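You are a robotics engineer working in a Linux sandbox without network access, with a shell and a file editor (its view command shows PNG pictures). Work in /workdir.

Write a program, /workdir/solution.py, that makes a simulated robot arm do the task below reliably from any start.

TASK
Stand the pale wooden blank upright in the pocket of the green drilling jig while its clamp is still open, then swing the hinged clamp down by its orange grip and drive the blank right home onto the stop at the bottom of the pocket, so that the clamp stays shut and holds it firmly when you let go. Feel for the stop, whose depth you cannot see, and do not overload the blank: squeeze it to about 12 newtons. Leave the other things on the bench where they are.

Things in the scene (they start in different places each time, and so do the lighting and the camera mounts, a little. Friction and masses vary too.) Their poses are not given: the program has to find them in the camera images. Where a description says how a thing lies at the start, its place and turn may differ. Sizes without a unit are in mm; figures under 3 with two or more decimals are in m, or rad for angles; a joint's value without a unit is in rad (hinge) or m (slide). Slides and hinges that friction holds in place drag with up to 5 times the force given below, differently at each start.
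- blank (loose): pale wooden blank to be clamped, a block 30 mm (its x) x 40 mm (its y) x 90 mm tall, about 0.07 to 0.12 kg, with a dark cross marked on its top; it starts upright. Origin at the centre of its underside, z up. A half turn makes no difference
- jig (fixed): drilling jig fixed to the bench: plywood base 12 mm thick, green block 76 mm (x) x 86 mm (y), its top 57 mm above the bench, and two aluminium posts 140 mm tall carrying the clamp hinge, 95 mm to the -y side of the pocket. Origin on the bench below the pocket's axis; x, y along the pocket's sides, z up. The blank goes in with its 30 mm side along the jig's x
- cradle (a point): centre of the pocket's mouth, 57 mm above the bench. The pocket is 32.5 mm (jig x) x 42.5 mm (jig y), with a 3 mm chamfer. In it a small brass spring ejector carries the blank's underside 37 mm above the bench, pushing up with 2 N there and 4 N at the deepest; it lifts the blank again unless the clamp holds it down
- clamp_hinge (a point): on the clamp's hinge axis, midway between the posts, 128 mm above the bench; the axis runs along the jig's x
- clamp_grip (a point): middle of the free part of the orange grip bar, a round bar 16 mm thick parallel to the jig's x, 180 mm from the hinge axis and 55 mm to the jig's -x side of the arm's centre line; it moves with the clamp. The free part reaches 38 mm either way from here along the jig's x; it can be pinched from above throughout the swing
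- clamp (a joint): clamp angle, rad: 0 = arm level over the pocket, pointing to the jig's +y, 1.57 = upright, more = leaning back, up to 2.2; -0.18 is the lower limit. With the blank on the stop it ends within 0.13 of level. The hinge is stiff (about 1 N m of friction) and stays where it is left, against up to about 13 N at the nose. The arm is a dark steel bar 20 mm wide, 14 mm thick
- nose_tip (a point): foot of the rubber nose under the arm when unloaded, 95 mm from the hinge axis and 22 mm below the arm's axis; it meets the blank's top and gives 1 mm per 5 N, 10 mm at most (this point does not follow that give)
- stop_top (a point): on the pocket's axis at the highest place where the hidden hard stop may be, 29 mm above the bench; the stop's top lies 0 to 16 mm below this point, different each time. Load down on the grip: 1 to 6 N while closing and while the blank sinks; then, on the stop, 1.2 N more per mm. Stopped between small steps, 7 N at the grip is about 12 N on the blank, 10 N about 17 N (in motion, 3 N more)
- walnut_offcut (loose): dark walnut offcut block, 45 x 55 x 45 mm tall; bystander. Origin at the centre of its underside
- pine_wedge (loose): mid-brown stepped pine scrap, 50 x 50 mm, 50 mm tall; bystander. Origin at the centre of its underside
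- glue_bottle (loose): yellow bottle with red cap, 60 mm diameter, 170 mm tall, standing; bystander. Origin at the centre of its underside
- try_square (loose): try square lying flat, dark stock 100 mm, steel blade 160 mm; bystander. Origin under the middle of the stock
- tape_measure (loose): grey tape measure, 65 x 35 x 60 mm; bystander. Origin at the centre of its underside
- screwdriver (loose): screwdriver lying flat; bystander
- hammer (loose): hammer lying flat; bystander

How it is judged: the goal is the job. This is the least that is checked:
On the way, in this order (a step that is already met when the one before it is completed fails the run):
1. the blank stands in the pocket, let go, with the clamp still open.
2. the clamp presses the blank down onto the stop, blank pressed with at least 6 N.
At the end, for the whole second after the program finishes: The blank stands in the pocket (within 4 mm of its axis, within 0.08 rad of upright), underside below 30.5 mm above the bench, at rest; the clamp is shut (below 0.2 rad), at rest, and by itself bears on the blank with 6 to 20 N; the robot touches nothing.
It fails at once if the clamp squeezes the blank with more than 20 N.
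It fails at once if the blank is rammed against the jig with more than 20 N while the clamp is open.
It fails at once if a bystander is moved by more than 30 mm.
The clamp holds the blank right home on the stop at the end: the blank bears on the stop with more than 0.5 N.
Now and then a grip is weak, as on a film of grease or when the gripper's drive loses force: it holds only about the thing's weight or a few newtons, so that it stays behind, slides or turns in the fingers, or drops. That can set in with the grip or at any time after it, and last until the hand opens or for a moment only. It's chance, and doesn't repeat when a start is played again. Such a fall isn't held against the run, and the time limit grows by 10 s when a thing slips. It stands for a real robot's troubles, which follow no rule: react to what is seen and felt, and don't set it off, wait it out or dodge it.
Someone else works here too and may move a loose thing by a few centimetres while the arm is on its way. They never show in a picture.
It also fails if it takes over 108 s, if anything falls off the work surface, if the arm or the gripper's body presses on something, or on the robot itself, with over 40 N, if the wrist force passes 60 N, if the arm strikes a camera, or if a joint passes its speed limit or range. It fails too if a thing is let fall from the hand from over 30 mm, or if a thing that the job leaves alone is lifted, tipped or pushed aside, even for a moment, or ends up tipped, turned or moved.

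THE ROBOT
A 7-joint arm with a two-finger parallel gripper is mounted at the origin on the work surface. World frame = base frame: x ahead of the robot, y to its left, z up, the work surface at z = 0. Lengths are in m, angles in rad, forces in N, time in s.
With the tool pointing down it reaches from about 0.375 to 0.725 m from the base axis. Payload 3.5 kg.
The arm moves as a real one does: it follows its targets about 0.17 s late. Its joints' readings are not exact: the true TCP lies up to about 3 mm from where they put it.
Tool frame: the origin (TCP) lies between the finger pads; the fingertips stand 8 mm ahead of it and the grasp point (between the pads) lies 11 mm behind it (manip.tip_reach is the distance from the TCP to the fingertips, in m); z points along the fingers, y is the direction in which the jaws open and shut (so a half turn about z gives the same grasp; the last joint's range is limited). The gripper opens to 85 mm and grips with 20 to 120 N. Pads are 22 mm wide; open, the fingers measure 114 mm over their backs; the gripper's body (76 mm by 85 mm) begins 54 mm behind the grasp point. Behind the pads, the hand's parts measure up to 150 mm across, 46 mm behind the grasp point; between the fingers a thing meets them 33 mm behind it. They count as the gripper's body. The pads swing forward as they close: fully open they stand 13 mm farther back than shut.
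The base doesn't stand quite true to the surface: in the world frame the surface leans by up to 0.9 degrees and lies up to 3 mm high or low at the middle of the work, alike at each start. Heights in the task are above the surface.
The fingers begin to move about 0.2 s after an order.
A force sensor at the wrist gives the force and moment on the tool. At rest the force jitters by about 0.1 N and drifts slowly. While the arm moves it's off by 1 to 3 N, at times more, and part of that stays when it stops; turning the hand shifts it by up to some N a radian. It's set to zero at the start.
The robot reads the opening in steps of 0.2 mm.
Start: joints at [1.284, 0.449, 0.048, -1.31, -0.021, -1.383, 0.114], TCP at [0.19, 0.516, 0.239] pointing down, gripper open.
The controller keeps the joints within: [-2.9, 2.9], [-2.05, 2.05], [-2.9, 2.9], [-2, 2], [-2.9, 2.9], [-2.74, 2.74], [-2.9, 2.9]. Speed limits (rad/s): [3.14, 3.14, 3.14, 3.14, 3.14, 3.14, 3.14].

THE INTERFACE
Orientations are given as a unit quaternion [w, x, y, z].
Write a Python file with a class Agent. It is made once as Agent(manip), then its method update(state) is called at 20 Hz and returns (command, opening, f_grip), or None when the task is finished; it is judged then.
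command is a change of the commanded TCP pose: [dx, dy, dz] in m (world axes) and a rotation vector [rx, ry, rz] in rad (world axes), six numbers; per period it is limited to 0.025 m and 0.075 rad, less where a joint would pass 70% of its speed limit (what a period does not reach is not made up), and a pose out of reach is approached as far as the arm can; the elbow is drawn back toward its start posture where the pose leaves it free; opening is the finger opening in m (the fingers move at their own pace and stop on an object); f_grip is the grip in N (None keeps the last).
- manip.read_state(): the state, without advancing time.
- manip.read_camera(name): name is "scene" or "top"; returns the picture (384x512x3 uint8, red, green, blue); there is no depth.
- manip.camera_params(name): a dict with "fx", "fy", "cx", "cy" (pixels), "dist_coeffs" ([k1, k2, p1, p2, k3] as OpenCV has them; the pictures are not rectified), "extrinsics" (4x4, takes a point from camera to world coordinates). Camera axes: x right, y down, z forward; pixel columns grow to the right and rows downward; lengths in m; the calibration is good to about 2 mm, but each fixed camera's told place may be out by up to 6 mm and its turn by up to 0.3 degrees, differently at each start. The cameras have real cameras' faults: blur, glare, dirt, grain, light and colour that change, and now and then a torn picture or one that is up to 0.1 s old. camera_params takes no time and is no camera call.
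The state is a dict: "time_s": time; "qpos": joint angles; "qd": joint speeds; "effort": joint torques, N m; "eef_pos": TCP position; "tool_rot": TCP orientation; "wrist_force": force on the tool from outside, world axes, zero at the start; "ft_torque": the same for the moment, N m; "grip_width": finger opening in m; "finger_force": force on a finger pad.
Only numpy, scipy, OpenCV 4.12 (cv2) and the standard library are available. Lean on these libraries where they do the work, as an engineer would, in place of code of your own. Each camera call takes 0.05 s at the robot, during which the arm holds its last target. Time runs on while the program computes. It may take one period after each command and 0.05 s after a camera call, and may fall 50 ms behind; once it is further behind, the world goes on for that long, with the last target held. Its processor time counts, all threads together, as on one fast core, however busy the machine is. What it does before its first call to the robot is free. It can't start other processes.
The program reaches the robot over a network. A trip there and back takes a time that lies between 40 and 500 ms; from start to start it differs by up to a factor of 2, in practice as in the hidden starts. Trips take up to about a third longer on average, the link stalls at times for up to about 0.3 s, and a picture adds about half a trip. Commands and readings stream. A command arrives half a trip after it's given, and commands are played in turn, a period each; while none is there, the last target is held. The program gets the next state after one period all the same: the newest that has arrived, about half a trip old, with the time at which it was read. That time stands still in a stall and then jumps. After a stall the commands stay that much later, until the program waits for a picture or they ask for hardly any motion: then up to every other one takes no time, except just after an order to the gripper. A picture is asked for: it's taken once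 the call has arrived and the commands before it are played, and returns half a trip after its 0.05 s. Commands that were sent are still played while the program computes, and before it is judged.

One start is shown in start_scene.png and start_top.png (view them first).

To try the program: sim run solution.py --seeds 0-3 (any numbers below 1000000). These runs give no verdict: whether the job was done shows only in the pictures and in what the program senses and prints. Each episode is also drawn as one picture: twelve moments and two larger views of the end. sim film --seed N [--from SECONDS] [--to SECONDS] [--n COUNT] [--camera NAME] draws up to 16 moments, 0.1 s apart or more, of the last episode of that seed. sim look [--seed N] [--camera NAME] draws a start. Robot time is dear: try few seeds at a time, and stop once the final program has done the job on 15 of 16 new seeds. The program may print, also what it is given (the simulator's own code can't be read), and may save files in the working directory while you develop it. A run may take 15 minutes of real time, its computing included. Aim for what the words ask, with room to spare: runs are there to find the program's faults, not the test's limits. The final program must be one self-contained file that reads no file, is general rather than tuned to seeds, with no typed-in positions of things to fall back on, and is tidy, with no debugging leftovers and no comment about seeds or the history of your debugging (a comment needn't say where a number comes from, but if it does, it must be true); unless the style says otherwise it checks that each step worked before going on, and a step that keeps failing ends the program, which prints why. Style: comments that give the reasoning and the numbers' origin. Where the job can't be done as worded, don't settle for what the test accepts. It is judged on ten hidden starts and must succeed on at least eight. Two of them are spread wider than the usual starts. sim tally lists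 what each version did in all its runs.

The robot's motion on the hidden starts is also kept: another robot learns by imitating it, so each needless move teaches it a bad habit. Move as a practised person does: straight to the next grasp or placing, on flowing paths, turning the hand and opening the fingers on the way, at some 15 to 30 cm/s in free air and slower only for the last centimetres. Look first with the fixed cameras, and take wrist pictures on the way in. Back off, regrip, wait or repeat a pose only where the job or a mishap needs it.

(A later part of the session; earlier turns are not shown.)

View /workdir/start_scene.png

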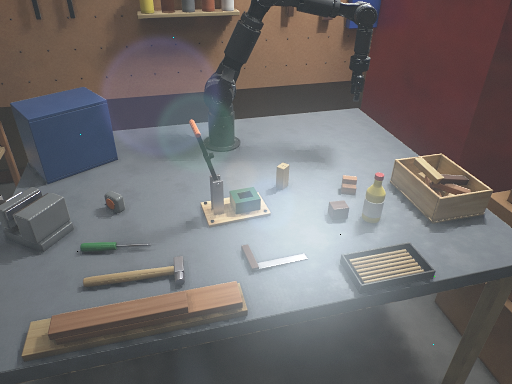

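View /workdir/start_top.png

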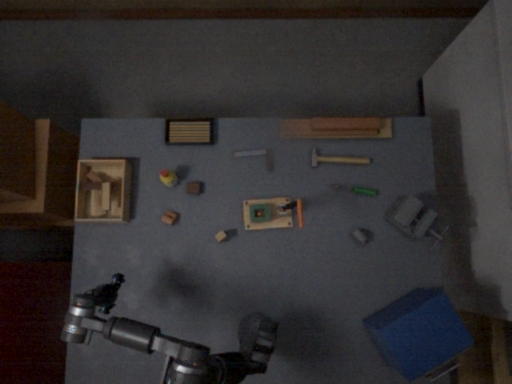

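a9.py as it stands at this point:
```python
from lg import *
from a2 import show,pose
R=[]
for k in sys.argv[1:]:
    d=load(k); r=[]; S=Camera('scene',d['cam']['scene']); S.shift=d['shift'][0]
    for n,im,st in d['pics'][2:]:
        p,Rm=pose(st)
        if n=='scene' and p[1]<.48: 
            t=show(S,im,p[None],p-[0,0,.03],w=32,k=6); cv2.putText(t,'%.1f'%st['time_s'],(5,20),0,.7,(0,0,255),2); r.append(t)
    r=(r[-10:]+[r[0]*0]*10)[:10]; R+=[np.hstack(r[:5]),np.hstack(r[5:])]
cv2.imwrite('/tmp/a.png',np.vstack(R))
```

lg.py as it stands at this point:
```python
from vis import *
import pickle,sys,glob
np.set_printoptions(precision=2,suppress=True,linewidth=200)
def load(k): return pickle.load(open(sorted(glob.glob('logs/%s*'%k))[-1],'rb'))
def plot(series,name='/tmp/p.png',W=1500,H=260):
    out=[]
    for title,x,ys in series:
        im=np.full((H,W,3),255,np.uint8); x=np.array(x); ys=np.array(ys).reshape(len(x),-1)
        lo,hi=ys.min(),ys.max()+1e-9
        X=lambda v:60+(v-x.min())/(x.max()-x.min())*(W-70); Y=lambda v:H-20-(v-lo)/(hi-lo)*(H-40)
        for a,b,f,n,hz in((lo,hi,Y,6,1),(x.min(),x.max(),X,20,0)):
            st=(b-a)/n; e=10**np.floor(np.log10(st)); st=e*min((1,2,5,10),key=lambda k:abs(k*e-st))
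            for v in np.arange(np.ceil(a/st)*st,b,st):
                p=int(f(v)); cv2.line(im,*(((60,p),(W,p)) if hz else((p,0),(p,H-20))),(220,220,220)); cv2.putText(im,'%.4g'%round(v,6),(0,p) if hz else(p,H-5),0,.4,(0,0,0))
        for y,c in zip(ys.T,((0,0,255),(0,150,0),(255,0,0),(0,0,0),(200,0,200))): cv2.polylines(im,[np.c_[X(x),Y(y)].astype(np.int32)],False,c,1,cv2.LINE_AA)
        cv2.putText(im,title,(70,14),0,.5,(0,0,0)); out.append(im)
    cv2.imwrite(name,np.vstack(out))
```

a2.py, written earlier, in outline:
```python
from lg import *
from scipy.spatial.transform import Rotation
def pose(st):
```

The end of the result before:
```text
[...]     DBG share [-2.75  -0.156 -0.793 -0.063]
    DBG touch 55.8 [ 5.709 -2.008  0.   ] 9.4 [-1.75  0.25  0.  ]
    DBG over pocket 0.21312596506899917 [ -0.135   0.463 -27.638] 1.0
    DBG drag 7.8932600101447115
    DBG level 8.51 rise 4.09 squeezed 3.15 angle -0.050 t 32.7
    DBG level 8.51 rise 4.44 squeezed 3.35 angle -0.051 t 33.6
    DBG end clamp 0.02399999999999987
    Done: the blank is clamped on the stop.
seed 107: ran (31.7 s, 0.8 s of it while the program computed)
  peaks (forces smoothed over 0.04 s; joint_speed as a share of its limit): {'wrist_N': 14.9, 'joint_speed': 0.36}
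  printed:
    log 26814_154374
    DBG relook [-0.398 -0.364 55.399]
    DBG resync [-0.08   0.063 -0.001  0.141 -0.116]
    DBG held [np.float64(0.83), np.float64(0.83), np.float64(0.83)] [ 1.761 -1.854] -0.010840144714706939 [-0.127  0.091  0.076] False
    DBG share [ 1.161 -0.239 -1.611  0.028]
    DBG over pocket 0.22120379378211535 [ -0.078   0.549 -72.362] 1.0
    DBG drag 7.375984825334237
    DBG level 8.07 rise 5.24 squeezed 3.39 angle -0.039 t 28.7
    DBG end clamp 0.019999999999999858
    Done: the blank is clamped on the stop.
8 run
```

```bash
cd /workdir; python3 a9.py 24958 24960 26474; python3 - <<'E'
from lg import *
for l in load(26319)['log']:
    if 6.5<l['t']<10: print('%.2f'%l['t'],(l['pose']-l['target'])*1e3,np.abs(l['st']['qd']).max().round(4))
for l in load(24958)['log']:
    if 4.2<l['t']<4.9: print('%.2f'%l['t'],l['pose']*1e3,l['force'],l['w'],l['st']['finger_force'])
E
```

View /tmp/a.png

```text
6.53 [ 12.5  111.84  -9.28 209.56   0.67] 0.3479
6.58 [ 12.51 111.87  -9.26 209.58   0.62] 0.3582
6.62 [ 12.34 110.53  -9.15 207.1    0.59] 0.3691
6.68 [ 11.75 104.89  -8.65 196.46   0.53] 0.3804
6.72 [ 11.65 104.22  -8.61 195.18   0.51] 0.387
6.77 [ 10.96  96.92  -7.94 181.55   0.46] 0.3969
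6.83 [  9.79  83.09  -6.75 155.63   0.25] 0.4116
6.88 [  8.93  71.87  -5.78 134.64   0.11] 0.4185
6.92 [  7.77  61.1   -4.85 114.55   0.18] 0.4191
6.98 [ 6.   45.63 -3.62 85.62  0.25] 0.4205
7.03 [ 4.15 32.84 -2.92 61.53  0.37] 0.4069
7.08 [ 2.16 22.03 -2.41 41.57  1.55] 0.3016
7.10 [ 1.61 19.23 -2.31 36.14  1.44] 0.2833
7.15 [ 0.29 12.17 -1.98 22.55  1.2 ] 0.2255
7.16 [ 0.13 11.18 -1.9  20.68  1.17] 0.2156
7.26 [-0.62  3.12 -0.94  5.44  0.85] 0.1047
7.32 [-0.79  0.74 -0.49  0.85  0.54] 0.0697
7.38 [-0.66  0.15 -0.3  -1.08 -0.62] 0.05
7.42 [-0.49  0.15 -0.2  -1.01 -0.78] 0.0513
7.47 [-0.26  0.2  -0.04 -0.61 -0.73] 0.0508
7.51 [-0.08  0.34  0.08 -0.21 -0.71] 0.0508
7.58 [ 0.35  0.89  0.33  1.22 -0.64] 0.0504
7.63 [ 0.67  1.47  0.51  2.49 -0.64] 0.0491
7.67 [ 0.95  2.07  0.65  3.75 -0.66] 0.0604
7.72 [ 1.22  2.27  0.76  4.03 -1.06] 0.044
7.78 [ 1.2   1.62  0.73  3.17 -0.63] 0.0443
7.80 [ 1.05  1.42  0.65  2.77 -0.55] 0.0438
7.83 [ 0.86  1.19  0.56  2.32 -0.47] 0.0437
7.92 [ 0.47  0.69  0.36  1.36 -0.27] 0.0433
7.98 [ 0.29  0.48  0.27  0.91 -0.22] 0.0418
8.03 [ 0.15  0.32  0.21  0.64 -0.15] 0.0415
8.07 [ 0.07  0.26  0.18  0.45 -0.14] 0.0409
8.12 [ 0.    0.17  0.14  0.34 -0.08] 0.0396
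8.14 [-0.05  0.16  0.13  0.27 -0.09] 0.0384
8.22 [-0.04  0.07  0.08  0.1  -0.08] 0.0386
8.28 [-0.03  0.05  0.07  0.1  -0.07] 0.0367
8.32 [-0.03  0.03  0.07  0.06 -0.05] 0.0367
8.37 [-0.04  0.01  0.04  0.04 -0.06] 0.0359
8.43 [-0.    0.02  0.03  0.07 -0.06] 0.0357
8.47 [-0.02  0.02  0.03  0.05 -0.08] 0.035
8.53 [-0.01  0.01  0.03  0.08 -0.05] 0.0337
8.56 [ 0.    0.03  0.04  0.05 -0.09] 0.033
8.61 [ 0.    0.02  0.04  0.05 -0.08] 0.0325
8.65 [-0.01  0.01  0.03  0.06 -0.06] 0.0319
8.71 [ 0.    0.04  0.03  0.08 -0.07] 0.0321
9.10 [0.   0.03 0.76 0.06 0.17] 0.0302
9.14 [0.03 0.1  2.35 0.09 0.48] 0.0107
9.19 [0.06 0.19 4.71 0.11 0.95] 0.0068
9.25 [0.1  0.31 7.86 0.2  1.61] 0.0029
9.29 [ 0.13  0.45 11.78  0.24  2.41] 0.0025
9.35 [ 0.2   0.65 16.44  0.39  3.38] 0.0087
9.38 [ 0.27  0.85 21.8   0.53  4.47] 0.0198
9.42 [ 0.36  1.05 26.79  0.64  5.37] 0.0351
9.46 [ 0.45  1.22 30.76  0.76  5.99] 0.0575
9.54 [ 0.67  1.21 32.62  0.46  5.82] 0.1127
9.59 [ 0.79  1.12 33.06  0.54  6.07] 0.1471
9.64 [ 0.72  0.93 31.59  0.83  6.34] 0.183
9.70 [ 0.61  0.57 27.72  1.11  6.41] 0.2137
9.72 [ 0.58  0.53 26.62  1.05  6.21] 0.2175
9.79 [ 0.33  0.39 19.32  0.72  4.59] 0.2123
9.83 [ 0.22  0.32 15.59  0.58  3.74] 0.1973
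9.87 [ 0.13  0.22 12.89  0.49  3.18] 0.1816
9.94 [0.01 0.08 7.74 0.26 2.01] 0.1362
9.99 [-0.03  0.03  5.27  0.24  1.41] 0.1042
4.21 [ 406.76  475.54   74.66 1165.25   -0.21] [0.05 0.25 0.34] 0.074976 0.0
4.26 [ 406.77  475.57   74.48 1165.17   -0.33] [-0.19  0.02  0.15] 0.069344 0.0
4.28 [ 406.78  475.54   74.38 1165.1    -0.32] [-0.16  0.02  0.31] 0.065824 0.0
4.35 [ 406.78  475.53   74.26 1164.99   -0.31] [-0.07  0.26  0.24] 0.056144 0.0
4.40 [ 406.76  475.54   74.19 1164.99   -0.3 ] [-0.15 -0.05  0.27] 0.048576 0.0
4.41 [ 406.73  475.55   74.17 1164.97   -0.28] [-0.26 -0.04  0.12] 0.047168 0.0
4.46 [ 406.81  475.53   74.14 1164.17   -0.34] [0.56 0.39 0.13] 0.039599999999999996 0.04182759496258903
4.53 [ 406.78  475.48   74.2  1162.07   -0.11] [-0.13 -0.09  2.29] 0.03344 18.694523591548204
4.60 [ 406.81  475.52   74.19 1162.64   -0.14] [-0.17  0.01  3.42] 0.03344 18.86329097673297
4.66 [ 406.8   475.52   74.18 1162.71   -0.06] [-0.26 -0.05  3.61] 0.03344 18.872385062277317
4.71 [ 406.82  475.52   74.19 1162.97   -0.04] [-0.13 -0.07  3.97] 0.03344 18.987507708370686
4.76 [ 406.82  475.52   74.18 1163.28    0.02] [-0.12  0.05  4.32] 0.03344 19.09439016133547
4.81 [ 406.82  475.52   74.15 1163.52    0.01] [-0.31  0.04  5.68] 0.03344 19.27803810685873
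4.85 [ 406.85  475.5    74.15 1163.59    0.05] [-0.26  0.32  6.22] 0.03344 19.360781516879797
```

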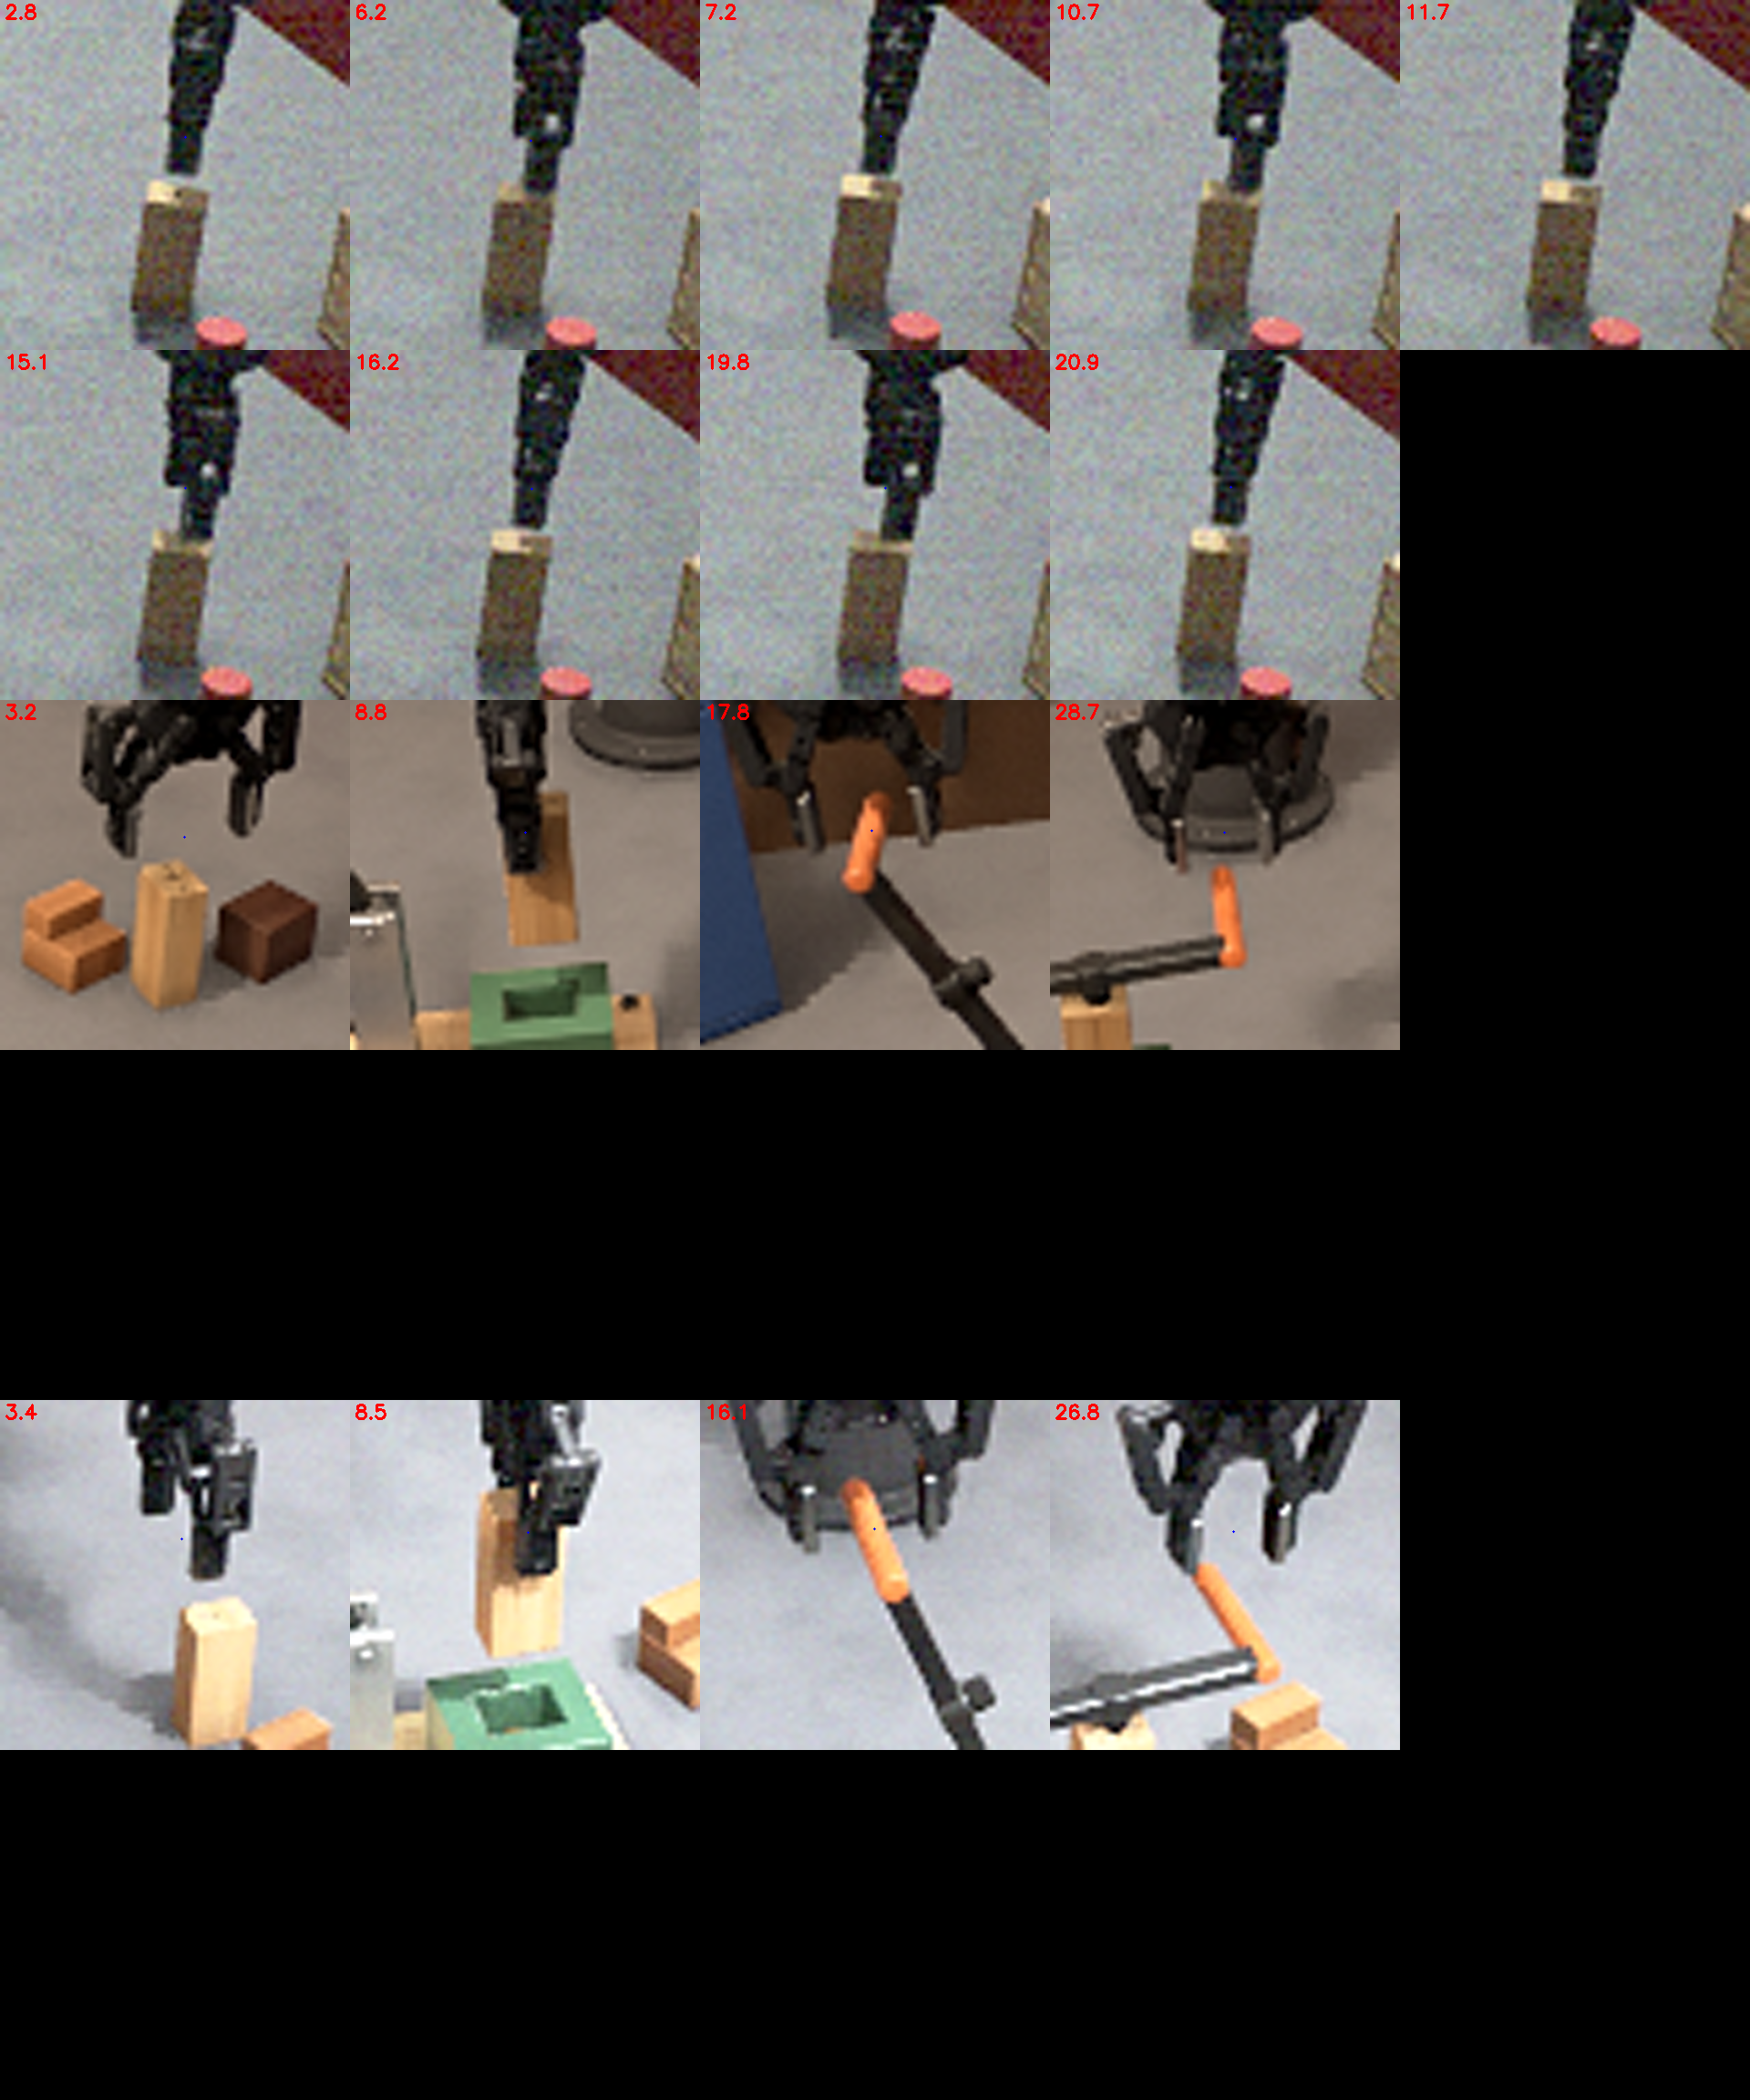

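```bash
cd /workdir; cat > a11.py <<'E'
import sys; sys.argv=sys.argv[:1]
from lg import *
from a2 import show,pose
from scipy.spatial.transform import Rotation
T=[]
for f in sorted(glob.glob('logs/*')):
    d=pickle.load(open(f,'rb')); S,P=cs=[Camera(c,d['cam'][c]) for c in('scene','top')]
    for i,c in enumerate(cs): c.load([d['pics'][i][1]])
    S.align(foot_edges(S),5); j=find_jig(*cs); b=find_bottle(cs)
    for c in cs: cover_bottle(c,b)
    ok=(WORK_AREA[:,1]>.1)&(WORK_AREA[:,1]<.5)&(np.hypot(*WORK_AREA.T[:2])<.73)
    v,p=find_blank(cs,BLANK,ok)
    S.load([d['pics'][2][1]]); cover_bottle(S,b)
    v1,p1=find_blank([S],BLANK,np.hypot(*(WORK_AREA[:,:2]-p[:2]).T)<.08)
    pa=Patch(S,place(corners(BLANK),p1)); c1=(pa.misfit(place(corners(BLANK),p1))**2).sum()
    best=min((refine(lambda q:pa.misfit(place(corners(BLANK),(p1[0]+q[0]*MM+o,p1[1]+q[1]*MM,p[2]))),2)+(o,) for o in(-.006,0,.006)),key=lambda r:r[0])
    print(f[5:10],'%.2f %.2f'%(v,v1),(p1-p)[:2]*1e3,'dyaw %.2f'%((p1[2]-p[2]+1.57)%np.pi-1.57),'free %.2f fixed %.2f'%(c1,best[0]),(p1-p)[:2]*1e3+best[1]+[best[2]*1e3,0])
    if f[5:10] in('24960','26474','24963','26683','24962','26319'):
        n,im,st=d['pics'][3]; S.load([im]); point,axes=pose(st); half=15
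        for part in (box((-14, 14), (half, half + 15), (-80, 20)), box((-14, 14), (-half - 15, -half), (-80, 20)),box((-30, 30), (-60, 60), (-80, -25))): S.cover(corners(part) @ axes.T + point)
        B=box((-20,20),(-15,15),(-90,-1.5)); shape=corners(B)@axes.T; foot=point+.074*axes[:,2]
        pa=Patch(S, np.vstack([shape + foot, shape + foot - 20 * MM * UP]), 9)
        g=lambda q,sh:Rotation.from_rotvec(axes[:, 1] * q[2] * 0.02).apply(sh)+foot+(q[0]*MM,q[1]*MM,0)
        c,q=refine(lambda q:pa.misfit(g(q,shape)),3); print('   held',c,q)
        T.append(show(S,(im*(.7+.3*S.clear[...,None])).astype(np.uint8),np.vstack([g(q,box_edges(B).reshape(-1,3)@axes.T),place(jig_edges(S,j),j).reshape(-1,3)]),point-[0,0,.07],k=10))
cv2.imwrite('/tmp/a.png',np.vstack([np.hstack(T[:3]),np.hstack(T[3:])]))
E
OMP_NUM_THREADS=1 OPENBLAS_NUM_THREADS=1 python3 a11.py
```

View /tmp/a.png

```text
12865 0.95 0.88 [-12.25  21.17] dyaw -0.00 free 0.51 fixed 0.51 [-12.25  21.17]
12866 0.89 0.66 [16.93 -9.07] dyaw -0.02 free 0.69 fixed 0.69 [16.85 -9.21]
12868 0.85 0.72 [-0.96  0.49] dyaw 0.01 free 0.59 fixed 0.59 [-0.99  0.52]
12870 0.58 0.96 [-0.01  0.13] dyaw 0.02 free 0.46 fixed 0.46 [0.05 0.18]
16449 0.59 0.41 [-0.7   0.47] dyaw -0.01 free 0.93 fixed 0.93 [-0.73  0.35]
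16451 0.70 0.79 [ 0.42 -0.11] dyaw 0.01 free 0.57 fixed 0.57 [ 0.42 -0.06]
16453 0.68 0.98 [-19.42 -10.51] dyaw 0.01 free 0.37 fixed 0.37 [-19.41 -10.51]
16454 0.81 0.87 [0.11 0.59] dyaw -0.03 free 0.57 fixed 0.58 [-0.19  0.09]
20129 0.59 0.40 [-0.64  0.58] dyaw -0.00 free 0.93 fixed 0.93 [-0.65  0.57]
20130 1.11 1.24 [0.03 0.22] dyaw -0.00 free 0.28 fixed 0.28 [0.02 0.19]
20131 0.70 0.76 [ 0.56 -0.15] dyaw 0.00 free 0.61 fixed 0.61 [ 0.56 -0.13]
20132 0.68 0.59 [-6.41 -1.71] dyaw -1.44 free 0.62 fixed 0.62 [-1.16  0.67]
24958 0.87 0.59 [-3.23 -0.79] dyaw 0.19 free 0.88 fixed 0.89 [-0.8  -0.06]
24960 0.86 0.60 [-25.72   8.77] dyaw -0.03 free 0.72 fixed 0.72 [-25.67   8.78]
   held 0.955729005343408 [-4.41  7.63  2.94]
24962 0.91 0.86 [0.49 0.15] dyaw -0.02 free 0.57 fixed 0.57 [ 0.48 -0.11]
   held 0.7411261052983672 [-1.62 -1.69 -0.31]
24963 0.97 0.73 [  0.06 -18.14] dyaw -0.06 free 0.60 fixed 0.61 [  0.08 -18.11]
   held 0.8971293959213543 [ 0.38 -4.44  0.78]
26319 0.88 0.78 [ 0.1  -0.21] dyaw 0.02 free 0.60 fixed 0.60 [ 0.09 -0.07]
   held 0.7218840626231251 [ 2.12  0.71 -0.44]
26474 0.87 0.84 [22.08 19.31] dyaw -0.02 free 0.66 fixed 0.66 [22.03 19.18]
   held 0.9380982989305182 [-3.7  -2.82 -4.15]
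26683 1.07 0.80 [-0.46  0.67] dyaw -0.02 free 0.55 fixed 0.55 [-0.56  0.46]
   held 0.7090832335073284 [-3.63 -0.94 -0.2 ]
26814 0.99 0.44 [-0.4  -0.36] dyaw 0.06 free 0.92 fixed 0.92 [-0.27 -0.26]
5637_ 1.05 0.77 [ 0.8  -0.15] dyaw 0.02 free 0.44 fixed 0.44 [ 0.81 -0.15]
5638_ 0.81 0.83 [0.22 0.48] dyaw -0.02 free 0.59 fixed 0.60 [-0.   0.1]
7459_ 1.05 0.79 [ 0.81 -0.15] dyaw 0.01 free 0.41 fixed 0.41 [ 0.81 -0.15]
7461_ 0.95 0.93 [-12.4   21.34] dyaw -0.00 free 0.45 fixed 0.45 [-12.44  21.35]
7463_ 0.81 0.86 [-0.06  0.32] dyaw -0.02 free 0.58 fixed 0.58 [-0.28 -0.01]
7467_ 0.85 0.72 [-1.04  0.53] dyaw 0.01 free 0.58 fixed 0.58 [-1.06  0.56]
8525_ 0.68 0.96 [-19.39 -10.49] dyaw 0.02 free 0.38 fixed 0.39 [-19.37 -10.5 ]
8636_ 0.58 0.96 [-0.21  0.23] dyaw 0.02 free 0.45 fixed 0.45 [-0.16  0.27]
```

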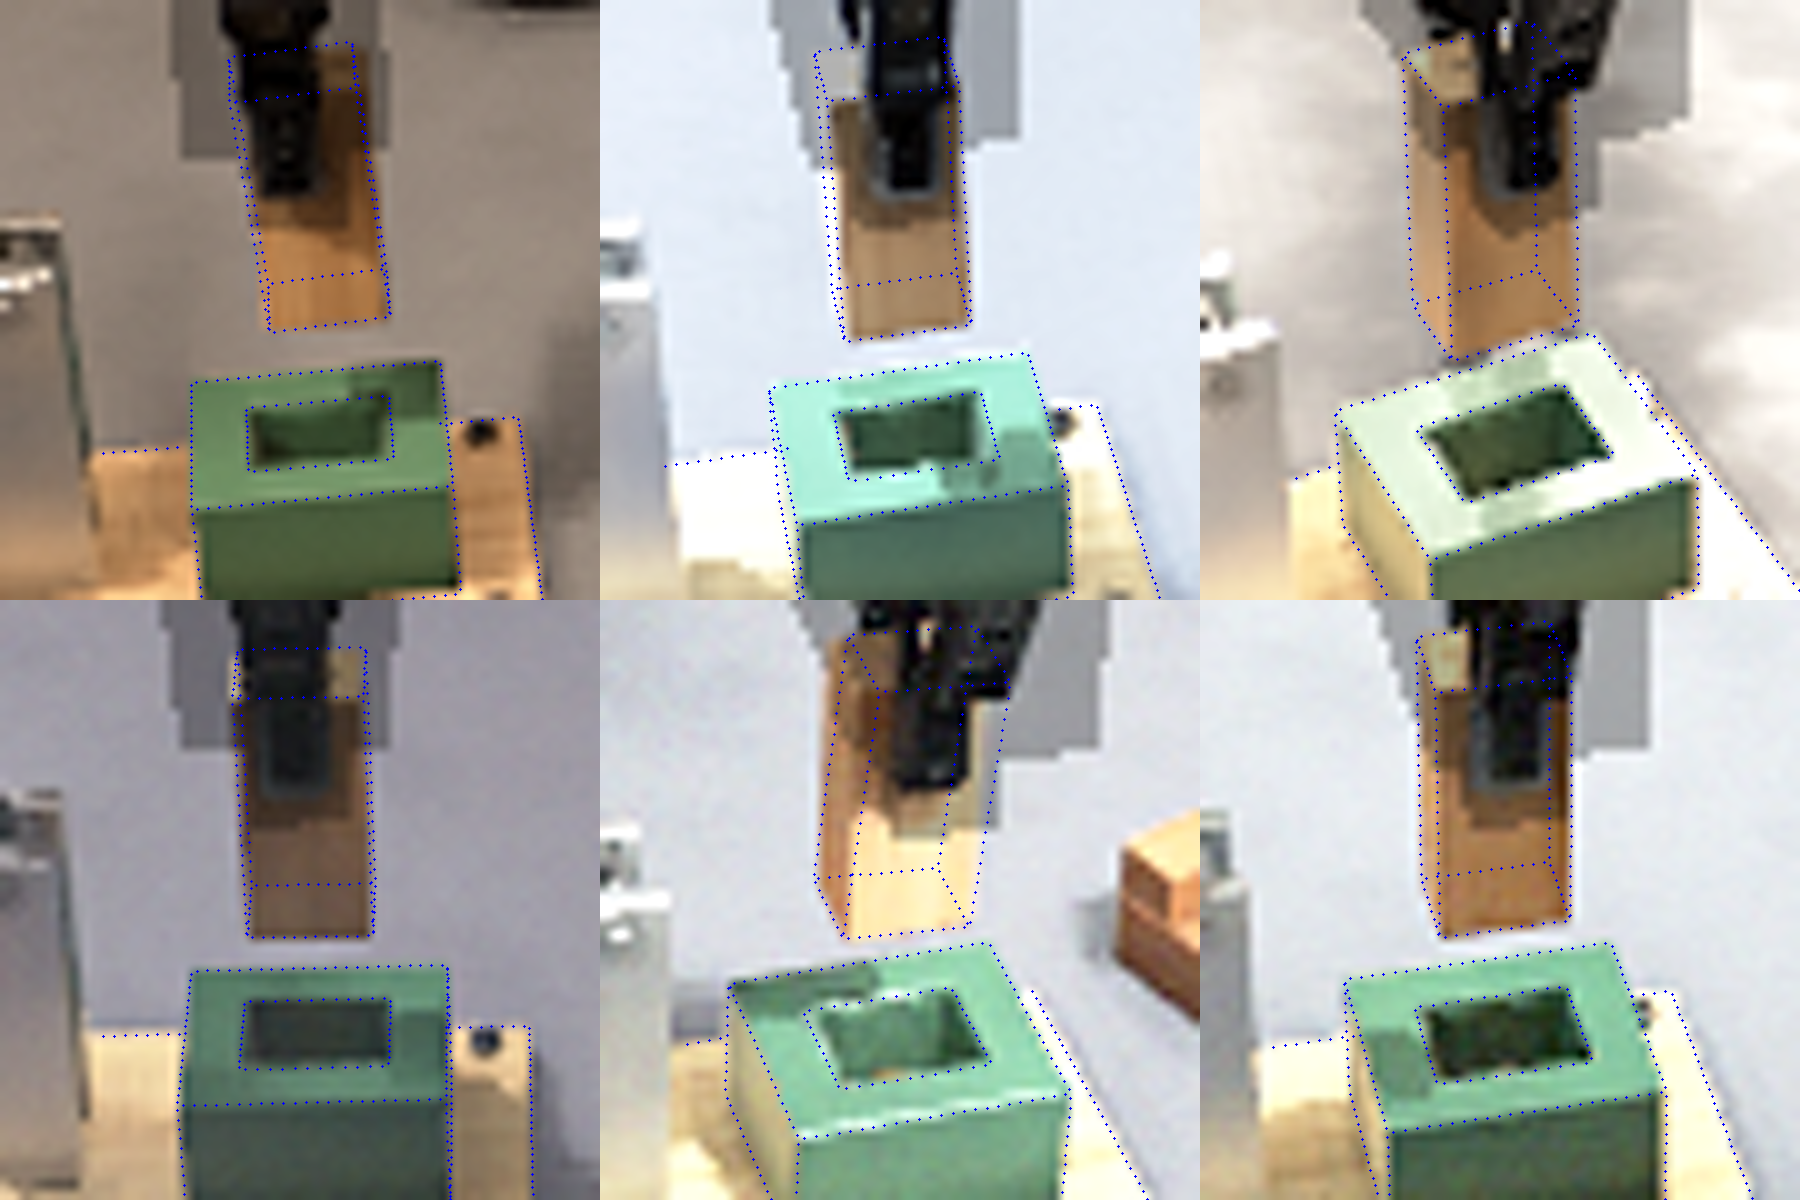

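```bash
cd /workdir; cat > a12.py <<'E'
import sys; sys.argv=sys.argv[:1]
from lg import *
from a2 import show,pose
from scipy.spatial.transform import Rotation
# known pocket centre (arm coordinates): hand xy when centred
R=[]
for f in sorted(glob.glob('logs/*')):
    d=pickle.load(open(f,'rb')); v=d['vars']; j=v['jig']; S=Camera('scene',d['cam']['scene']); S.load([d['pics'][0][1]]); S.align(foot_edges(S),5); j=fit_jig(S,j+[0,0,0])[1] if np.allclose(S.shift,d['shift'][0],atol=.1) else max((fit_jig(S,j+[o,0,0]) for o in(-.004,0,.004)),key=lambda r:r[0])[1]
    c=[p for p in d['pics'] if p[0]=='scene' and .027<p[2]['grip_width']<.033 and np.linalg.norm(pose(p[2])[0]-[*j[:2],.179])<.015]
    if not c: continue
    n,im,st=c[0]; S.load([im]); point,axes=pose(st); half=15; j=(j+fit_jig(S,j)[1])/2
    for part in (box((-14, 14), (half, half + 15), (-80, 20)), box((-14, 14), (-half - 15, -half), (-80, 20)),box((-30, 30), (-60, 60), (-80, -25))): S.cover(corners(part) @ axes.T + point)
    B=box((-20,20),(-15,15),(-90,-1.5)); shape=corners(B)@axes.T; foot=point+.074*axes[:,2]
    pa=Patch(S, np.vstack([shape + foot, shape + foot - 20 * MM * UP]), 9)
    g=lambda q,sh:(sh@Rotation.from_rotvec(axes[:, 1] * q[2] * 0.02).as_matrix().T)+foot+(q[0]*MM,q[1]*MM,0)
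    c,q=refine(lambda q:pa.misfit(g(q,shape)),3); c0,q0=refine(lambda q:pa.misfit(g([*q,0],shape)),2)
    E=facing(box_edges(B),(S.eye-foot)@axes,[B])@axes.T
    _,e=climb(lambda q:S.match(g(q,E)),[*q0,0],(1,1,1)); m,e0=climb(lambda q:S.match(g([*q,0],E)),q0,(1,1))
    tr=''
    if 'walls' in v:
        aim=v.get('goal0',v.get('aim')); true=aim[:2]+(turn(j[2])@np.r_[v['walls'].reshape(2,2).mean(1),0])[:2]*MM
        tq=(j[:2]-true-(foot-point)[:2])*1e3; tr=('err',q0-tq,e0-tq,'cam',tq)
    print(f[5:10],'patch',q,q0,'edge',e,e0,*tr,round(st['finger_force']))
E
OMP_NUM_THREADS=1 OPENBLAS_NUM_THREADS=1 python3 a12.py
```

```text
12865 patch [-0.22 -0.66 -1.48] [0.11 0.18] edge [-1.47 -0.61 -1.37] [-3.76  0.31] err [ 1.19 -0.5 ] [-2.68 -0.37] cam [-1.08  0.68] 24
12866 patch [-2.33 -2.35  0.02] [-2.33 -2.36] edge [-3.05 -3.14  1.29] [-3.3  -3.81] err [-0.2   0.28] [-1.17 -1.16] cam [-2.13 -2.64] 20
12868 patch [-1.35 -3.31 -0.54] [-1.26 -2.95] edge [-2.49 -2.4   1.98] [-2.45 -3.27] err [0.59 0.01] [-0.6  -0.31] cam [-1.85 -2.96] 24
12870 patch [-3.2   0.23 -0.54] [-3.14  0.56] edge [-4.52  0.89 -0.38] [-4.96  1.09] err [-2.03  0.26] [-3.86  0.8 ] cam [-1.11  0.3 ] 24
16453 patch [-2.2  -3.19 -0.6 ] [-2.22 -2.88] edge [-3.34 -3.25 -1.69] [-3.84 -1.91] 27
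16454 patch [-0.2  -0.22  0.1 ] [-0.22 -0.28] edge [-3.13  1.08  1.2 ] [-2.66  0.16] 24
20129 patch [-2.88 -3.07  0.17] [-2.9  -3.18] edge [-3.13 -1.97  4.25] [-3.59 -4.05] 23
20130 patch [-3.11  0.46 -0.49] [-3.04  0.78] edge [-3.27  0.49 -0.4 ] [-3.11  0.67] 26
20131 patch [-2.04  3.09 -0.22] [-2.02  3.2 ] edge [-3.43  3.13 -2.52] [-3.33  4.03] 25
20132 patch [-1.67 -0.12 -0.31] [-1.63  0.12] edge [-2.91 -0.8  -0.66] [-3.   -0.45] 25
24960 patch [-4.41  7.63  2.94] [-4.18  6.25] edge [-5.94  5.93 -1.51] [-5.85  6.97] 24
24962 patch [-1.62 -1.69 -0.31] [-1.63 -1.46] edge [-2.04  0.12  0.51] [-2.04 -0.18] 24
24963 patch [ 0.38 -4.44  0.78] [ 0.38 -4.03] edge [-3.3  -4.36  1.97] [-5.68 -2.48] 26
26319 patch [ 2.12  0.71 -0.44] [2.2  1.05] edge [ 0.61  0.39 -0.78] [0.51 0.95] 26
26474 patch [-3.7  -2.82 -4.15] [-2.7  -1.16] edge [-6.61 -2.89 -3.81] [-3.22 -1.51] 27
26683 patch [-3.63 -0.94 -0.2 ] [-3.6  -0.84] edge [-3.98 -1.13 -0.1 ] [-3.39 -1.16] 20
26814 patch [ 1.75 -1.84 -0.54] [ 1.75 -1.67] edge [ 1.22 -1.86 -1.43] [-0.19 -0.89] 21
5637_ patch [ 2.31 -5.37 -0.78] [ 2.23 -4.89] edge [ 0.83 -5.02 -2.46] [ 1.12 -3.67] 25
5638_ patch [-1.3  -4.01 -0.25] [-1.28 -3.89] edge [-2.08 -3.97 -1.18] [-1.84 -2.9 ] 25
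7459_ patch [ 0.13 -1.14 -0.34] [ 0.08 -0.96] edge [ 0.35 -0.99  0.05] [ 0.4  -1.04] err [ 0.52 -0.91] [ 0.84 -0.98] cam [-0.44 -0.06] 13
7461_ patch [ 0.28  0.06 -1.43] [0.43 0.87] edge [-2.67  0.76 -0.21] [-2.68  0.99] 15
7463_ patch [ 6.04 -0.9   0.05] [ 6.04 -0.94] edge [ 4.37 -1.26 -3.11] [5.59 0.78] err [ 4.4  -2.66] [ 3.95 -0.94] cam [1.64 1.72] 28
7467_ patch [-1.04 -2.18 -0.42] [-0.99 -1.9 ] edge [-1.9  -1.55  1.06] [-1.85 -1.85] 24
8525_ patch [-2.75 -3.31  0.19] [-2.73 -3.41] edge [-4.61 -3.63 -1.79] [-4.86 -2.47] 14
8636_ patch [-3.65  0.66 -0.56] [-3.6   0.98] edge [-4.46  1.   -0.14] [-4.1   0.99] err [-2.14  2.15] [-2.64  2.16] cam [-1.45 -1.17] 23
```

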